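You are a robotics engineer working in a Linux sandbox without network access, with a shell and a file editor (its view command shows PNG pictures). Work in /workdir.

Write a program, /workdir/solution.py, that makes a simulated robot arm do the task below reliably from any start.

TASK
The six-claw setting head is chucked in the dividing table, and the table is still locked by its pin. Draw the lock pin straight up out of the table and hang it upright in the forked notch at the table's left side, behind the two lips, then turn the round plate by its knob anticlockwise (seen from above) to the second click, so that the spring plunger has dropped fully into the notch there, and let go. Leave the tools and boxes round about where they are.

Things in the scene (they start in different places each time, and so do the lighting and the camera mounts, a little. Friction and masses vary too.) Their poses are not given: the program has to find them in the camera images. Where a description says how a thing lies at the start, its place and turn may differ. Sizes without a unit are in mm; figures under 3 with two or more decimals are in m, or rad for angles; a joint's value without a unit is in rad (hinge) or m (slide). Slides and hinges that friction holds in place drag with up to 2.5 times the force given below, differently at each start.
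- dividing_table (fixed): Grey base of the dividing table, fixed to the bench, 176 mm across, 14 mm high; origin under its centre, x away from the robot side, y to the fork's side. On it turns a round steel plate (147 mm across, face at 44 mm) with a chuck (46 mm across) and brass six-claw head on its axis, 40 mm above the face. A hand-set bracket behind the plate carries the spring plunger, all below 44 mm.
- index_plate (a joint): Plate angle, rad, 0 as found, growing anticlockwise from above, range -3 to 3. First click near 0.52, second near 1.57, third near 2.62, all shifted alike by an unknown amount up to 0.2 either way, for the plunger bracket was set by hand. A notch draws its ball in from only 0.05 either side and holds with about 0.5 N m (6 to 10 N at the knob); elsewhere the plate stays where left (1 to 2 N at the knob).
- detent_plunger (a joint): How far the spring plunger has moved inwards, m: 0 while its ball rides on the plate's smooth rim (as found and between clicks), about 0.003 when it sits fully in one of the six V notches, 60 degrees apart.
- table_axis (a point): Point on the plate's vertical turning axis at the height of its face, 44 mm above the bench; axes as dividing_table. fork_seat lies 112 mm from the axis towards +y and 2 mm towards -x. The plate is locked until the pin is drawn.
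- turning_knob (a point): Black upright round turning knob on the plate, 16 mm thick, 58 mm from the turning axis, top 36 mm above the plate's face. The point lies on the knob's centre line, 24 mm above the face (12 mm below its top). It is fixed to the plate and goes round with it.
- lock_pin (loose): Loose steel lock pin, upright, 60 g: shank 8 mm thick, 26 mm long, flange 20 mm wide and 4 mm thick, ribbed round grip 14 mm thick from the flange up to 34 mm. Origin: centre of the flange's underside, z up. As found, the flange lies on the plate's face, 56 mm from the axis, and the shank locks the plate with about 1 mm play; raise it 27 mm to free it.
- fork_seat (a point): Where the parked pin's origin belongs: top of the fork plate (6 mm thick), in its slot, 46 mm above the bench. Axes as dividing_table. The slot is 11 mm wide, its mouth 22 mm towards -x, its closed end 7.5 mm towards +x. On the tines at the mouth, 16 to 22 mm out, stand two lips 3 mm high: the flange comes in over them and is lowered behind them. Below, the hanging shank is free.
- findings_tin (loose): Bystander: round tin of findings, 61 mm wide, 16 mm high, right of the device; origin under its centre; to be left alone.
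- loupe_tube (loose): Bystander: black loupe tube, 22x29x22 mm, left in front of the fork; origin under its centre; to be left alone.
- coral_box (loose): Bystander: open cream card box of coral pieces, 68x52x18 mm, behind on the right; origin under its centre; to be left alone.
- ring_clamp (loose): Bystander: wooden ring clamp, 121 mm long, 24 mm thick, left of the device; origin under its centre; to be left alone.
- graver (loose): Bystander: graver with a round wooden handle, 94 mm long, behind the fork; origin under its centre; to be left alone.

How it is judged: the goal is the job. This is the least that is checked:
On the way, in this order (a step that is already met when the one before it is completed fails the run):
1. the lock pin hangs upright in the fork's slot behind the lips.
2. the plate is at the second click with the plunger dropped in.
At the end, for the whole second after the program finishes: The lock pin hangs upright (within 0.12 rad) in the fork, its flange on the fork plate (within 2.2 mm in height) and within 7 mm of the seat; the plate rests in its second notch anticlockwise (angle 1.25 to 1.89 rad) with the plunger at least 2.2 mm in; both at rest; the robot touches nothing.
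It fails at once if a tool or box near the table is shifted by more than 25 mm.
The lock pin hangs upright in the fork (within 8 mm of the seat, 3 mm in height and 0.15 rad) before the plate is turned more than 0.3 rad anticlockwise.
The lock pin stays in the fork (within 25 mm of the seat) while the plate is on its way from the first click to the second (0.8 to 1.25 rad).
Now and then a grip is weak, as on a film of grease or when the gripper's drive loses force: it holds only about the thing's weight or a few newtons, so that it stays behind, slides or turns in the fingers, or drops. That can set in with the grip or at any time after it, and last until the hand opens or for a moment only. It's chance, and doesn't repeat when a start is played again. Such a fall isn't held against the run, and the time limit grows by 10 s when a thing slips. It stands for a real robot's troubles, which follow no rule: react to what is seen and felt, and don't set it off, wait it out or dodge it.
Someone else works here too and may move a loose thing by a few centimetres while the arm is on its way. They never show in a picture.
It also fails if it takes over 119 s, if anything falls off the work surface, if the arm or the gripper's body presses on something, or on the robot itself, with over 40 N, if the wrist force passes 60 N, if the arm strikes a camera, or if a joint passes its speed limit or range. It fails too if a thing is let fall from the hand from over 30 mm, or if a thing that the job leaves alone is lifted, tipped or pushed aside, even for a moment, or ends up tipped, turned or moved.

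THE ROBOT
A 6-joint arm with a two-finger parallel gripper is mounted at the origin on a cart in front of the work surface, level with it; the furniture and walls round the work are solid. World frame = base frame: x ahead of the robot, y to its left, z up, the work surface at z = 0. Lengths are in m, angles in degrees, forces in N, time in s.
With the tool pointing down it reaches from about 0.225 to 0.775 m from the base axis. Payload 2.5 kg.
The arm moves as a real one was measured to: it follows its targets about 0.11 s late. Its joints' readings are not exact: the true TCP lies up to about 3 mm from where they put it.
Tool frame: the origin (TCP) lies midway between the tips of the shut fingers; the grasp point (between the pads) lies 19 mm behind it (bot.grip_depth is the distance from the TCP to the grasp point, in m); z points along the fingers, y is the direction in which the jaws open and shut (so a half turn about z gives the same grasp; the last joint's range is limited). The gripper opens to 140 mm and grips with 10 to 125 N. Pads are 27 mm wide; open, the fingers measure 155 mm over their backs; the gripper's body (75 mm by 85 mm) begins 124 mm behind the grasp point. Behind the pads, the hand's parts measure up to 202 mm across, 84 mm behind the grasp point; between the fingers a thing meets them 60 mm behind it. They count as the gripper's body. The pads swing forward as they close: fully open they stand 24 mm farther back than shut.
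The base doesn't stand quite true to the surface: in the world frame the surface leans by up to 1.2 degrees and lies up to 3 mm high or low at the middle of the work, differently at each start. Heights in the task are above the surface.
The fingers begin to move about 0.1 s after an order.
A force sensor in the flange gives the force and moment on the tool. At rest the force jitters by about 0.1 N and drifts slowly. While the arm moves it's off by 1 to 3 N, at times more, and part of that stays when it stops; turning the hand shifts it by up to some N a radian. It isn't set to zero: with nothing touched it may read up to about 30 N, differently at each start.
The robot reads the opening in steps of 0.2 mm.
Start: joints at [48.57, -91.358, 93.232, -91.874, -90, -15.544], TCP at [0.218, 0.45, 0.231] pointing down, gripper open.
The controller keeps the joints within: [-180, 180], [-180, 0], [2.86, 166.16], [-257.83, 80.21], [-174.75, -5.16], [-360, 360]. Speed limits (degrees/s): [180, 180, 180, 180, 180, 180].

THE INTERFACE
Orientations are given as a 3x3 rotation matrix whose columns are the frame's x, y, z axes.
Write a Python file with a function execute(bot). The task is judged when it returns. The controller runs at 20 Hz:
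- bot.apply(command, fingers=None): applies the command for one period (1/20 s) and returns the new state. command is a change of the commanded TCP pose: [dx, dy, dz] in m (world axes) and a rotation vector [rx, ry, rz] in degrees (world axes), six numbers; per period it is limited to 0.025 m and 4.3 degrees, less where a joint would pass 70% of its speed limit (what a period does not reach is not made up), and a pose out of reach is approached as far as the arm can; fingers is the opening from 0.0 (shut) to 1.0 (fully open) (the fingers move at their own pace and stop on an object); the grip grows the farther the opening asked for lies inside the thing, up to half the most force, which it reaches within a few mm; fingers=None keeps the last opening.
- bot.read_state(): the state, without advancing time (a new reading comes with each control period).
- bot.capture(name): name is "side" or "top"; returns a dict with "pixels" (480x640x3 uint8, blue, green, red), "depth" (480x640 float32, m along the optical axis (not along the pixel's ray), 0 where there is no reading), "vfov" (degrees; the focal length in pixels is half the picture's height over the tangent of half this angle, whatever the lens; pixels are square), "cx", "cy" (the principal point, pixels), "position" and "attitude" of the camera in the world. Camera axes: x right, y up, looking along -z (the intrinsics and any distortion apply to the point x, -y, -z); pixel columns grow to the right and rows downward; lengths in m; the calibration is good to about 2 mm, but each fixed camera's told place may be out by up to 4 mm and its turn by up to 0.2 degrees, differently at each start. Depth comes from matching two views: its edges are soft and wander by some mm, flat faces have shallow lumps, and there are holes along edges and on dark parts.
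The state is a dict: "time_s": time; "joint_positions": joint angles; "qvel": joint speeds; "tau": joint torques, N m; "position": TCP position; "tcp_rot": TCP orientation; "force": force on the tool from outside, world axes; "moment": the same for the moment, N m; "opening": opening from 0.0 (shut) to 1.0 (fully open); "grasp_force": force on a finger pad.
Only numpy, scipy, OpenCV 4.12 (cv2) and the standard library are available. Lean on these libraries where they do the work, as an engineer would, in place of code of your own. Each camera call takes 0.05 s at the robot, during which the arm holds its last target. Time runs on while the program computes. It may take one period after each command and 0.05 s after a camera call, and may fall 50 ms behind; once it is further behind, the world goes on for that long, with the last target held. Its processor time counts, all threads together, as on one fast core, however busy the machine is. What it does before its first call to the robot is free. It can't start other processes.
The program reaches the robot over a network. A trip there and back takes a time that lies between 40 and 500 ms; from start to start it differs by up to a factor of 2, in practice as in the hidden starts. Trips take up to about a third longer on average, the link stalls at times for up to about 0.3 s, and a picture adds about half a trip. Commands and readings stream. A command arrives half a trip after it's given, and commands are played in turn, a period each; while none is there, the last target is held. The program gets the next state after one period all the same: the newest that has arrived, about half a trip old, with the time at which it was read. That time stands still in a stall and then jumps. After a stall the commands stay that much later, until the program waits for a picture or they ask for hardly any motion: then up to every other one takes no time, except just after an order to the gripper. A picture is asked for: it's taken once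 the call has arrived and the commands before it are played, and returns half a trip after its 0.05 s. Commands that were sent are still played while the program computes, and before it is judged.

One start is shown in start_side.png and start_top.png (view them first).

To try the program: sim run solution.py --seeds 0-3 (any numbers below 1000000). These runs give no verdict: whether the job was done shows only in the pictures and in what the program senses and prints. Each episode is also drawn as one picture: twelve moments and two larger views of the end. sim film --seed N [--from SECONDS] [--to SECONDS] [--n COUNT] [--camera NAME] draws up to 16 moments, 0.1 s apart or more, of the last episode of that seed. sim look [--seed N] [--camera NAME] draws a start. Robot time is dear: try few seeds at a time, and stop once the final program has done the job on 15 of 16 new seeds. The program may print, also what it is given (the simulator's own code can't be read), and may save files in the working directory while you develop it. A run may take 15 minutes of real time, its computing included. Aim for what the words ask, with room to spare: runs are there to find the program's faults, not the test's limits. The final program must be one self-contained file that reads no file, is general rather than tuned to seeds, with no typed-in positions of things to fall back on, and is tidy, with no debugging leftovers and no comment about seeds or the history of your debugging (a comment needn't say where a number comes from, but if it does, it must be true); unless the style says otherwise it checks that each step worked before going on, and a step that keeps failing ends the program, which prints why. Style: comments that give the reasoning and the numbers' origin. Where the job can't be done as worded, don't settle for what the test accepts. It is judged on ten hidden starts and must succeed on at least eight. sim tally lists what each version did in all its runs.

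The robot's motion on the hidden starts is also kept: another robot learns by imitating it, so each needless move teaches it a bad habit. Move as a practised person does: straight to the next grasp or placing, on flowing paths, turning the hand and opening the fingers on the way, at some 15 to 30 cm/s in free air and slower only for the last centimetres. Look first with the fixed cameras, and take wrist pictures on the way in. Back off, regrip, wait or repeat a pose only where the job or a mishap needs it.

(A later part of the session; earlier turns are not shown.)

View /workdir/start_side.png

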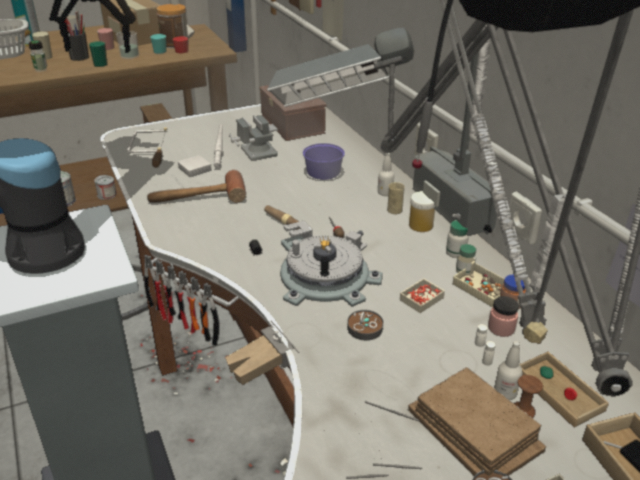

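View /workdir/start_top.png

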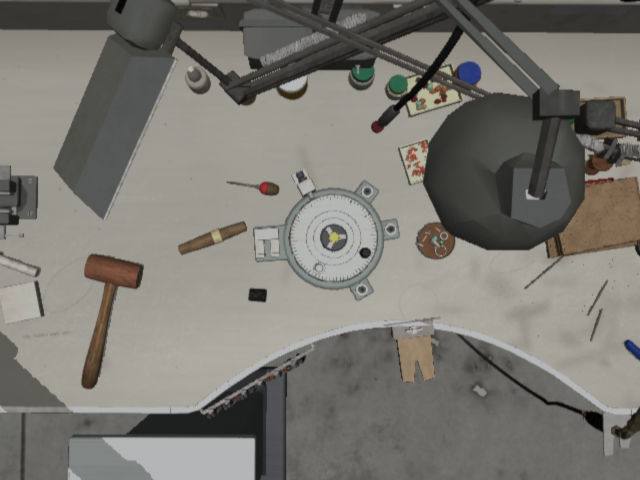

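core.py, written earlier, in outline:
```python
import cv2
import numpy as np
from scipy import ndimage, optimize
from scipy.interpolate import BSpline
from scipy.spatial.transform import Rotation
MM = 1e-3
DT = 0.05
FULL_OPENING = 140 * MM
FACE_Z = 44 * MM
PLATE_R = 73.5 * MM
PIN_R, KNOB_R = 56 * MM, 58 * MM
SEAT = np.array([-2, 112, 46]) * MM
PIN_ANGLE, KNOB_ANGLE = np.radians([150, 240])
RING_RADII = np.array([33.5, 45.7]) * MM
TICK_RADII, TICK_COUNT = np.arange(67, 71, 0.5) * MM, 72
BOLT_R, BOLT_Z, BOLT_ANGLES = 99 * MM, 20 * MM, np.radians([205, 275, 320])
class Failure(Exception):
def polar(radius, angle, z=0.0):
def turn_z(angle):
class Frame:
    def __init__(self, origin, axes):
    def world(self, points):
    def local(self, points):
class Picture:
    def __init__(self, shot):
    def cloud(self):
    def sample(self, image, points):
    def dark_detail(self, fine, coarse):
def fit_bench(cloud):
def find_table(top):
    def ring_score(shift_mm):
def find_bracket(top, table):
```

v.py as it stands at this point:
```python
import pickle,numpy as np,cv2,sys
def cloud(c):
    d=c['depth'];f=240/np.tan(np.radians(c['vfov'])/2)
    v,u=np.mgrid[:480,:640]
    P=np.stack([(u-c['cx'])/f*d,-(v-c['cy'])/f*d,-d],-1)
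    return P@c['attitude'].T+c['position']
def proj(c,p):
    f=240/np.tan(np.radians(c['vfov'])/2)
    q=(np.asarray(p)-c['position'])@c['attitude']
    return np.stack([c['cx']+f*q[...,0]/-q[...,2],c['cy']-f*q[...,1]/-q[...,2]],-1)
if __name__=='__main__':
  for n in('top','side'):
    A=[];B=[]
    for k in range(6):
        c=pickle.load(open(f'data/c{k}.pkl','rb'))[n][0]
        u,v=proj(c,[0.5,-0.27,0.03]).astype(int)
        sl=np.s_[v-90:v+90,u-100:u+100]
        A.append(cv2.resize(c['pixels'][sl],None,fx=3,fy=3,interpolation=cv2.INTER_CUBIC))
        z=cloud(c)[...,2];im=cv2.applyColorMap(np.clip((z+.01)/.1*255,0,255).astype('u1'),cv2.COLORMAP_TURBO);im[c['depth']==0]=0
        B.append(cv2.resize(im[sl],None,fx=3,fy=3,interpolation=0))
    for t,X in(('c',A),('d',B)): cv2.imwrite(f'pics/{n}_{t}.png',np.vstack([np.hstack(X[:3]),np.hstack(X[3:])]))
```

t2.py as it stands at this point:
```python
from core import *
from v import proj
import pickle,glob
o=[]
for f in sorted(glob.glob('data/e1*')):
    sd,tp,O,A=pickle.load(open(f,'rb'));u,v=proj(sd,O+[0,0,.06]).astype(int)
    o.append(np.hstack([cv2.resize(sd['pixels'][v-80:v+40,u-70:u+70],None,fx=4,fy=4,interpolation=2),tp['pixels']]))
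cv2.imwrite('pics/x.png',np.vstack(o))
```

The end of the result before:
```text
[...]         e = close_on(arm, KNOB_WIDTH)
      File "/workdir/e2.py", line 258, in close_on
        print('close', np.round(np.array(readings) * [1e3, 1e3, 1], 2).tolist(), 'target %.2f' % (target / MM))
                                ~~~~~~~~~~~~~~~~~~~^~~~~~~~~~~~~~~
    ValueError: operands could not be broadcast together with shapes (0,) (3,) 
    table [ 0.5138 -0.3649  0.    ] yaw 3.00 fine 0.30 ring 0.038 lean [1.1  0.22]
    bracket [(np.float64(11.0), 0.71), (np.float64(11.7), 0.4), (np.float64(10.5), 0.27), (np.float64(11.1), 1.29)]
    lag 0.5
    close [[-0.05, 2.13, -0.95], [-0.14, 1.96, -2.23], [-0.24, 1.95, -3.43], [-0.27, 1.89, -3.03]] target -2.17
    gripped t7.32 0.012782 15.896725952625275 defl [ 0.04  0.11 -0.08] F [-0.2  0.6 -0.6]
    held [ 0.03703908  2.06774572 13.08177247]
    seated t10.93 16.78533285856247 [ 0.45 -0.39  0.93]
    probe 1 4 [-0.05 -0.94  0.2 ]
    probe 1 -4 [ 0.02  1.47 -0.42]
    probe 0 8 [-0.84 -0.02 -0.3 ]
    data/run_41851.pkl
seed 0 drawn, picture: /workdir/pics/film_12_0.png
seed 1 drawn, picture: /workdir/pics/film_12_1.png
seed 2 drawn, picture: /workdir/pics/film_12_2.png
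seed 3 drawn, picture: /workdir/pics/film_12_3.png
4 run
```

```bash
cd /workdir; cat > t3.py <<'E'
from core import *
from v import proj
import pickle,glob
o=[]
for f in sorted(glob.glob('data/turn_*')):
    D=np.load(f);L=D['log'];g=float(D['goal']);im=np.full((330,1500,3),255,'u1')
    X=lambda a:int(50+a*12)
    for y in range(-15,16,5): cv2.line(im,(0,165-y*10),(1500,165-y*10),(220,220,220))
    for a in range(0,120,5): cv2.line(im,(X(a),0),(X(a),330),(220,220,220));cv2.putText(im,str(a),(X(a),12),0,.4,0)
    for a in(g,g-60): cv2.line(im,(X(a),0),(X(a),330),(0,160,0))
    for j,c in((1,(255,0,0)),(2,(0,0,255)),(3,(150,150,150)),(4,(0,180,200))):
        p=np.array([[X(a),165-(v-L[0,j])*10] for a,v in L[:,[0,j]]],'i4');cv2.polylines(im,[p],0,c)
        if j==2:[cv2.circle(im,tuple(map(int,q)),2,c,-1) for q in p]
    cv2.putText(im,f,(10,320),0,.5,0);o.append(im)
cv2.imwrite('pics/x.png',np.vstack(o))
o=[]
for f in sorted(glob.glob('data/run_*')):
    log,pics=pickle.load(open(f,'rb'));T=find_table(Picture(pics[0][2]));row=[]
    for n,i,p in (pics+pics[-1:]*2)[1:4]:
        u,v=proj(p,T.world([0,0.03,.06])).astype(int);row.append(cv2.resize(p['pixels'][v-60:v+60,u-80:u+80],None,fx=3,fy=3,interpolation=2))
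    p=pics[1][2];u,v=proj(p,T.world([0,0.03,.06])).astype(int);z=np.nan_to_num(Picture(p).cloud()[v-60:v+60,u-80:u+80,2])
    row.append(cv2.resize(cv2.applyColorMap(np.clip(z*2500,0,255).astype('u1'),20),None,fx=3,fy=3,interpolation=0))
    o.append(np.hstack(row))
cv2.imwrite('pics/y.png',np.vstack(o))
E
python3 t3.py
```

View /workdir/pics/x.png

View /workdir/pics/y.png

```text
table [ 0.5138 -0.3649  0.    ] yaw 3.00 fine 0.30 ring 0.038 lean [1.1  0.22]
table [ 0.4814 -0.2567  0.    ] yaw -17.25 fine 0.82 ring 0.025 lean [0.3  0.91]
table [ 0.4806 -0.3949  0.    ] yaw -19.50 fine -0.04 ring 0.031 lean [-0.04  0.66]
table [ 0.4709 -0.3061  0.    ] yaw 3.50 fine 0.97 ring 0.026 lean [-1.    0.06]
```

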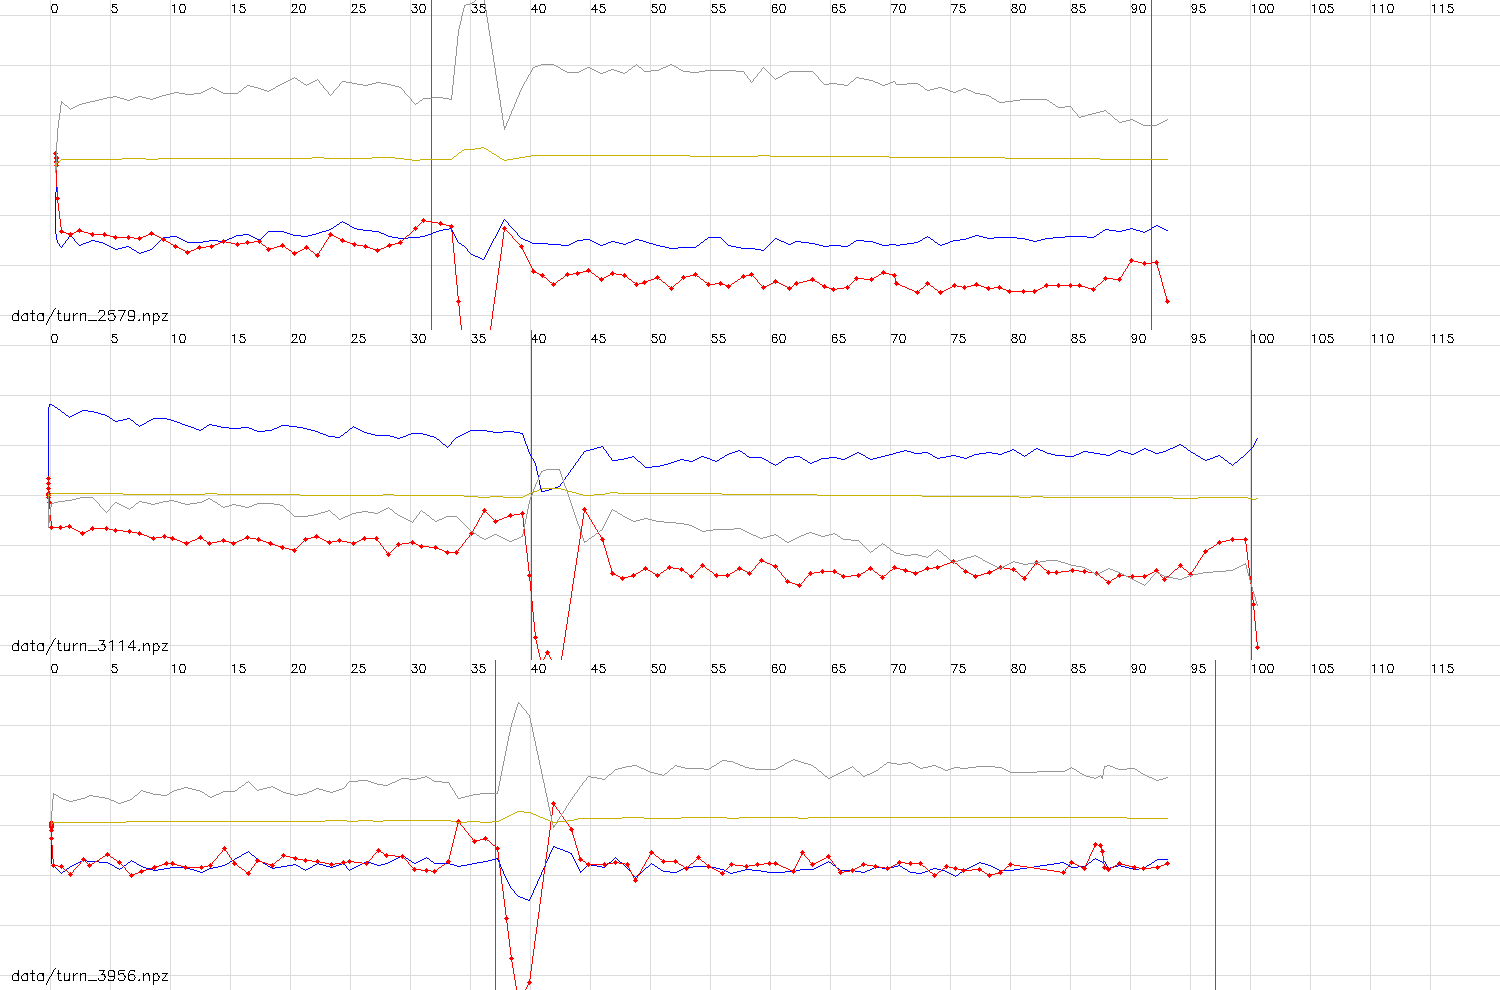

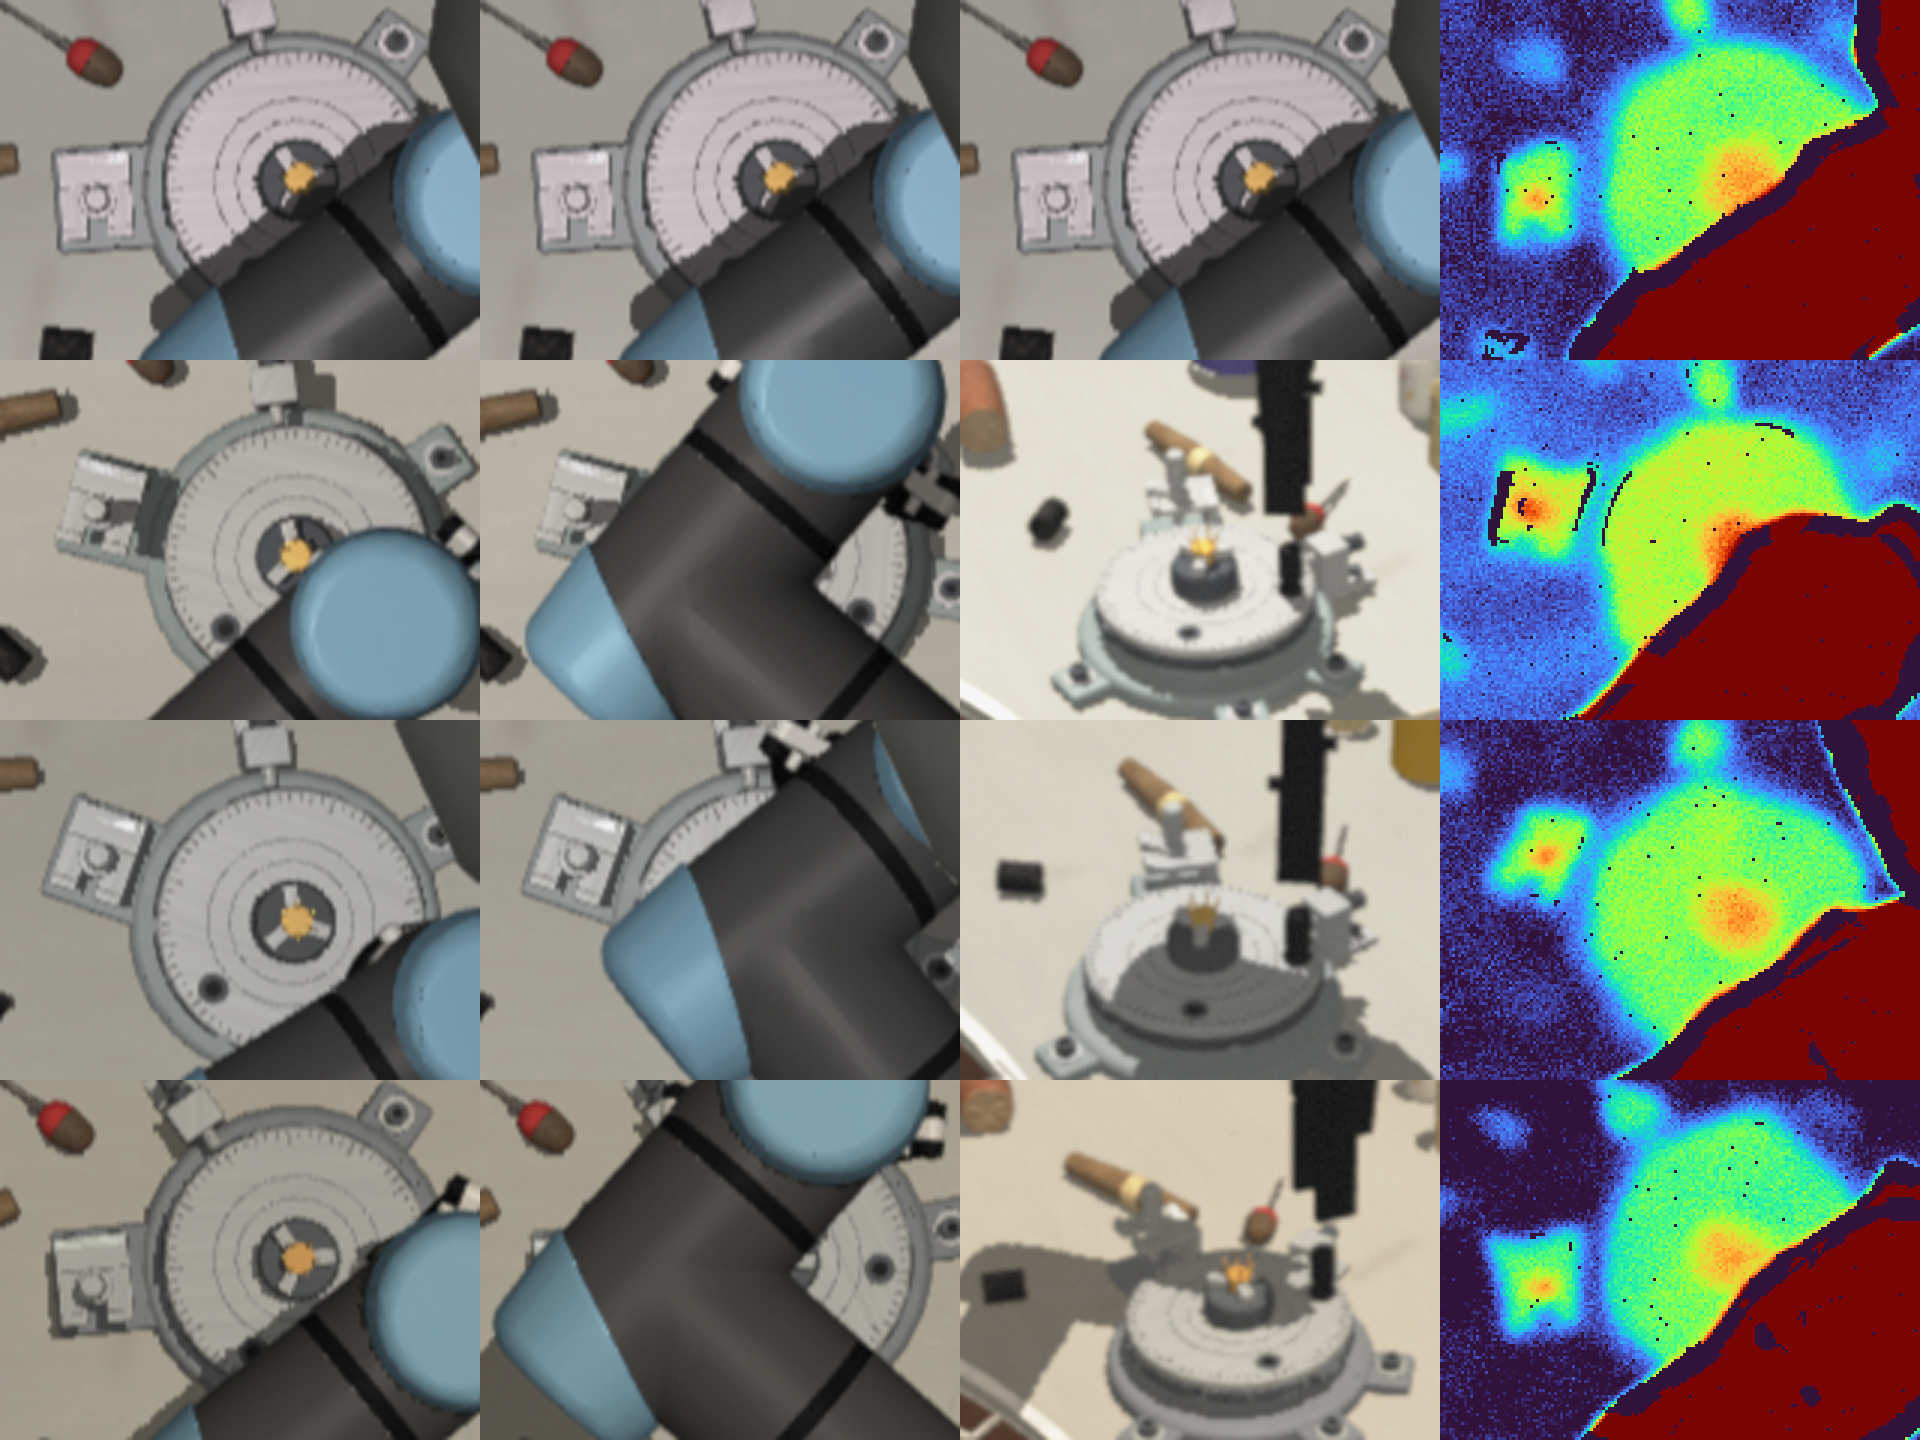

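```bash
cd /workdir; cat > t4.py <<'E'
from core import *
import pickle,glob
def ringfit(P,T,c):
    lines=np.clip(P.dark_detail(0.6,1.6),-.06,.06)
    g=np.mgrid[-14:14.1:.5,-14:14.1:.5].reshape(2,-1).T*MM;g=np.c_[g,0*g[:,0]]
    a=np.radians(np.arange(0,360,15))
    out=[]
    s1=P.sample(lines,T.world(c+g[:,None]+polar(7*MM,a,.034))).mean(1)
    s2=P.sample(lines,T.world(c+g[:,None]+polar(4.5*MM,a,.034))).mean(1)
    s3=P.sample(P.shade,T.world(c+g[:,None]+polar(3*MM,a,.034))).min(1)
    for s in (s1,s1-s2,s1-s2+.1*s3): out.append(((g[s.argmax(),:2]/MM).round(1).tolist(),round(float(s.max()),3)))
    L=T.local(P.cloud());r=np.hypot(L[...,0],L[...,1]);face=np.nanmedian(L[...,2][(r>.03)&(r<.065)&(L[...,2]<.07)&(L[...,2]>.02)])
    m=(np.linalg.norm(L[...,:2]-c[:2],axis=-1)<.02)&(L[...,2]>face+.015)
    out.append((m.sum(),((L[m].mean(0)-c)/MM).round(1),np.nanmax(L[m][:,2])-face))
    print(out)
for f in sorted(glob.glob('data/run_*')):
    log,pics=pickle.load(open(f,'rb'));T=find_table(Picture(pics[0][2]))
    ringfit(Picture(pics[0][2]),T,polar(PIN_R,PIN_ANGLE,FACE_Z));ringfit(Picture(pics[1][2]),T,SEAT)
o=[]
for k in range(3):
    D=pickle.load(open(f'data/c{k}.pkl','rb'));a,b=[Picture(x).cloud()[140:340,220:480,2] for x in D['top'][:2]]
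    d=np.nan_to_num(a-b);o.append(cv2.resize(cv2.applyColorMap(np.clip(128+d*6400,0,255).astype('u1'),20),None,fx=2,fy=2,interpolation=0))
cv2.imwrite('pics/x.png',np.hstack(o))
# command-space force profile
log,pics=pickle.load(open('data/run_46916.pkl','rb'));T=find_table(Picture(pics[0][2]))
for c,f,s in log[pics[1][1]:]:
    p=T.local(s['position'])-[2.77e-3/.866,-5.65e-3,0];b=np.arctan2(p[1],p[0]);a=np.degrees((b-KNOB_ANGLE+1)%(2*np.pi)-1)
    if 30<a<48 or a>92: print('%.2f %.1f'%(s['time_s'],a),(s['force']@T.axes@turn_z(b)).round(1),round(s['grasp_force'],1),round(s['opening']*140,1))
E
python3 t4.py
```

View /workdir/pics/x.png

```text
table [ 0.5138 -0.3649  0.    ] yaw 3.00 fine 0.30 ring 0.038 lean [1.1  0.22]
[([0.5, 0.5], 0.051), ([0.5, 0.5], 0.072), ([0.0, 0.0], 0.59), (np.int64(45), array([ 0.8,  0.5, 22.3]), np.float64(0.025510313083027113))]
[([-1.0, -1.5], 0.045), ([-1.0, -1.0], 0.063), ([-1.5, -1.0], 0.591), (np.int64(52), array([-1. , -1.1, 20.5]), np.float64(0.03061523827304396))]
table [ 0.4814 -0.2567  0.    ] yaw -17.25 fine 0.82 ring 0.025 lean [0.3  0.91]
[([0.0, -0.5], 0.035), ([0.0, -0.5], 0.063), ([0.0, 0.0], 0.574), (np.int64(54), array([ 5.5, -0.8, 28.9]), np.float64(0.028626157635193654))]
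[([-1.0, -1.0], 0.039), ([-1.5, -0.5], 0.072), ([-1.5, -0.5], 0.592), (np.int64(75), array([-2. ,  2.3, 28.1]), np.float64(0.03124332618155229))]
table [ 0.4806 -0.3949  0.    ] yaw -19.50 fine -0.04 ring 0.031 lean [-0.04  0.66]
[([0.5, 0.0], 0.049), ([0.0, 0.0], 0.077), ([0.0, 0.0], 0.59), (np.int64(42), array([ 1.7,  0. , 21.4]), np.float64(0.02485209440207794))]
[([-1.0, -1.0], 0.049), ([-1.0, -0.5], 0.079), ([-1.0, 0.0], 0.597), (np.int64(54), array([ 0.7, -3.8, 21.7]), np.float64(0.02975598172401729))]
table [ 0.4709 -0.3061  0.    ] yaw 3.50 fine 0.97 ring 0.026 lean [-1.    0.06]
[([-0.5, 0.5], 0.048), ([-0.5, 0.5], 0.077), ([-0.5, 0.5], 0.578), (np.int64(49), array([ 1. , -1. , 18.2]), np.float64(0.026467414779645114))]
[([-2.0, 0.0], 0.041), ([-2.0, 0.0], 0.084), ([-2.0, 0.0], 0.593), (np.int64(56), array([-3.1, -5.2, 17.3]), np.float64(0.032640545922402286))]
table [ 0.4709 -0.3061  0.    ] yaw 3.50 fine 0.97 ring 0.026 lean [-1.    0.06]
22.45 30.2 [13.5 -2.2 -4.6] 18.7 14.8
22.49 31.0 [13.5 -2.5 -3.3] 18.7 14.8
22.55 32.1 [13.1 -2.6 -4.4] 18.7 14.8
22.60 33.1 [12.1 -3.2 -4. ] 18.7 14.8
22.64 33.9 [13.1 -3.2 -4. ] 18.7 14.8
22.70 35.1 [13.8 -1.2 -5.5] 18.6 14.8
22.75 36.2 [13.8  1.  -6.2] 18.6 14.8
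22.79 37.1 [13.6 -0.  -5.7] 18.6 14.8
22.85 38.3 [13.7  0.6 -6.4] 18.6 14.8
22.90 39.3 [13.5  0.8 -5.9] 18.6 14.8
22.95 40.0 [11.5 -5.4 -2.5] 18.9 14.8
23.00 40.4 [ 10.5 -11.6  -0.8] 19.2 14.8
23.05 40.9 [  7.7 -14.4   0.6] 19.5 14.8
23.10 41.5 [  7.8 -13.1   0.8] 19.5 14.8
23.15 42.5 [  8.2 -15.5   0.7] 19.5 14.8
23.20 44.6 [11.7  1.2 -6.6] 18.7 14.8
23.25 46.0 [12.2 -1.9 -5.2] 18.9 14.8
23.30 46.8 [10.8 -5.2 -3.3] 19.0 14.8
23.35 47.7 [10.9 -5.7 -3.8] 19.0 14.8
25.60 92.2 [11.5 -5.  -9.5] 18.5 14.8
25.63 92.9 [11.7 -5.8 -9.9] 18.5 14.8
25.70 94.2 [ 12.4  -4.4 -10.2] 18.5 14.8
25.74 95.0 [11.7 -5.3 -9.8] 18.5 14.8
25.80 96.3 [10.8 -3.  -9.5] 18.5 14.8
25.85 97.5 [11.3 -2.1 -9.4] 18.6 14.8
25.90 98.6 [10.3 -1.9 -9.3] 18.6 14.8
25.95 99.6 [11.4 -1.8 -8.7] 18.6 14.8
26.00 100.3 [ 12.2  -8.3 -11.5] 18.4 14.8
26.05 100.7 [ 13.  -12.7 -12.8] 18.4 14.8
26.09 101.0 [ 12.8 -15.3 -14. ] 18.4 14.8
26.15 101.6 [ 11.1 -19.3 -15. ] 18.5 14.8
26.20 102.3 [ 11.9 -16.8 -14. ] 18.6 14.8
26.24 103.0 [ 12.6 -16.5 -14.2] 18.4 14.8
26.30 105.8 [ 8.9 -4.2 -7. ] 19.0 14.8
26.33 106.7 [ 9.1 -4.3 -8.1] 18.9 14.8
26.40 107.9 [  8.9  -7.9 -10.4] 18.8 14.8
26.44 108.6 [ 8.7 -7.3 -9.8] 18.8 14.8
26.50 109.1 [  8.7  -7.6 -10.7] 18.8 14.8
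26.55 109.3 [ 8.5 -7.2 -9.4] 18.8 14.8
26.60 109.5 [ 8.5 -6.6 -9.4] 18.8 14.8
26.64 109.5 [ 8.4 -6.8 -9.2] 18.8 14.8
26.70 109.5 [ 8.5 -6.7 -9.2] 18.8 14.8
26.75 109.5 [ 8.4 -6.9 -9.3] 18.8 14.8
26.79 109.5 [ 8.6 -6.6 -9. ] 18.8 14.8
26.85 109.5 [ 8.5 -6.7 -9. ] 18.8 14.8
26.90 109.5 [ 8.6 -6.5 -8.9] 18.8 14.8
26.94 109.5 [ 8.3 -6.8 -9.4] 18.8 14.8
27.00 109.5 [ 8.8 -7.  -9.1] 18.8 14.8
27.04 109.5 [ 8.5 -6.9 -9.1] 18.8 14.8
27.10 109.5 [ 8.5 -6.9 -9.4] 18.8 14.8
27.15 109.5 [ 8.3 -7.  -9.2] 18.8 14.8
27.20 109.8 [-0.3  1.3 -4.6] 0.0 18.8
27.25 110.5 [ 0.9  2.3 -4.2] 0.0 29.0
27.29 110.6 [ 1.3  2.4 -4.6] 0.0 29.9
27.35 110.6 [ 1.   2.  -3.9] 0.0 30.0
27.40 110.6 [ 1.3  2.3 -4.5] 0.0 30.0
27.45 110.6 [ 1.3  2.3 -4.8] 0.0 30.0
27.50 110.6 [ 0.8  2.2 -4.5] 0.0 30.0
27.55 110.6 [ 1.   2.1 -4.4] 0.0 30.0
27.60 110.6 [ 1.2  2.1 -4.6] 0.0 30.0
27.64 110.7 [ 1.4  2.4 -5.1] 0.0 30.0
27.70 110.7 [ 1.5  2.2 -4.6] 0.0 30.0
27.73 110.7 [ 0.8  2.3 -4.7] 0.0 30.0
27.80 110.7 [ 0.8  2.3 -4.8] 0.0 30.0
27.85 110.7 [ 0.9  3.  -4.9] 0.0 30.0
27.90 110.7 [ 1.2  2.3 -5.3] 0.0 30.0
27.95 110.7 [ 0.8  2.1 -4.8] 0.0 30.0
```

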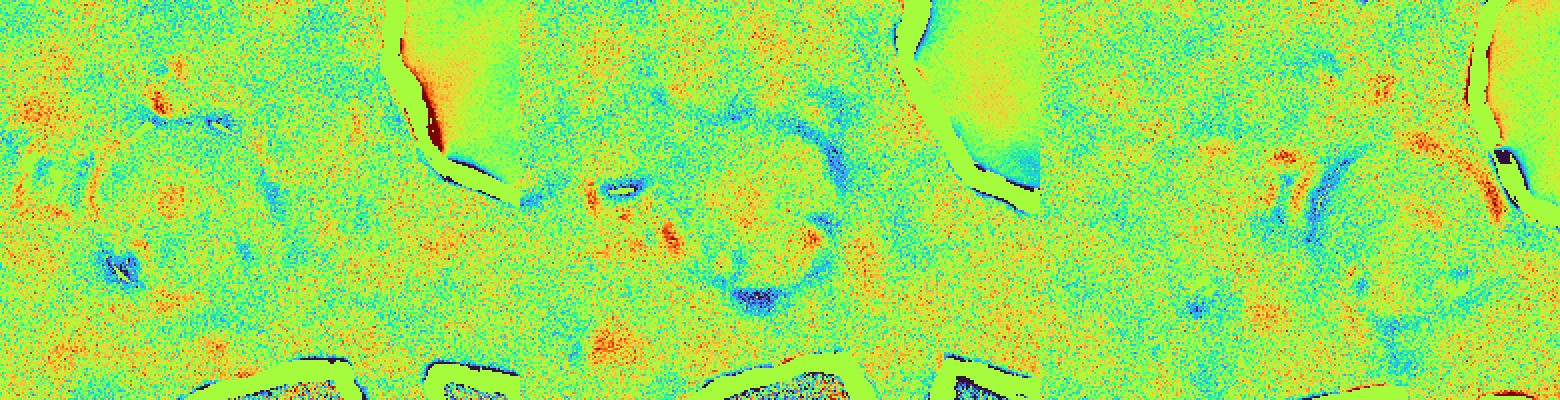

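```bash
cd /workdir; cat > t5.py <<'E'
from core import *
import pickle,glob
o=[]
for f,off in(('46916',[3.2,-5.65,0]),('44454',[-1.4,-1.38,0]),('42588',[-2.9,-2.2,0])):
    log,pics=pickle.load(open(f'data/run_{f}.pkl','rb'));T=find_table(Picture(pics[0][2]));L=[]
    for c,_,s in log[pics[1][1]:]:
        p=T.local(s['position'])-np.array(off)*MM;b=np.arctan2(p[1],p[0]);a=np.degrees((b-KNOB_ANGLE+1)%(2*np.pi)-1)
        F=s['force']@T.axes@turn_z(b);M=s['moment']@T.axes[:,2]/KNOB_R
        L.append([a,F[1],M,F[1]+M])
    L=np.array(L);im=np.full((400,1500,3),255,'u1');X=lambda a:int(50+a*12)
    for y in range(-25,16,5): cv2.line(im,(0,120-y*10),(1500,120-y*10),(220,220,220) if y else 0)
    for a in range(0,120,5): cv2.line(im,(X(a),0),(X(a),400),(220,220,220));cv2.putText(im,str(a),(X(a),12),0,.4,0)
    for j,c in((1,(255,160,160)),(2,(0,160,0)),(3,(0,0,255))):
        p=np.array([[X(a),120-(v-L[3,j])*10] for a,v in L[:,[0,j]]],'i4');cv2.polylines(im,[p],0,c)
        if j==3:[cv2.circle(im,tuple(map(int,q)),2,c,-1) for q in p]
    o.append(im)
cv2.imwrite('pics/x.png',np.vstack(o))
E
python3 t5.py
```

View /workdir/pics/x.png

```text
table [ 0.4709 -0.3061  0.    ] yaw 3.50 fine 0.97 ring 0.026 lean [-1.    0.06]
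table [ 0.4806 -0.3949  0.    ] yaw -19.50 fine -0.04 ring 0.031 lean [-0.04  0.66]
table [ 0.4814 -0.2567  0.    ] yaw -17.25 fine 0.82 ring 0.025 lean [0.3  0.91]
```

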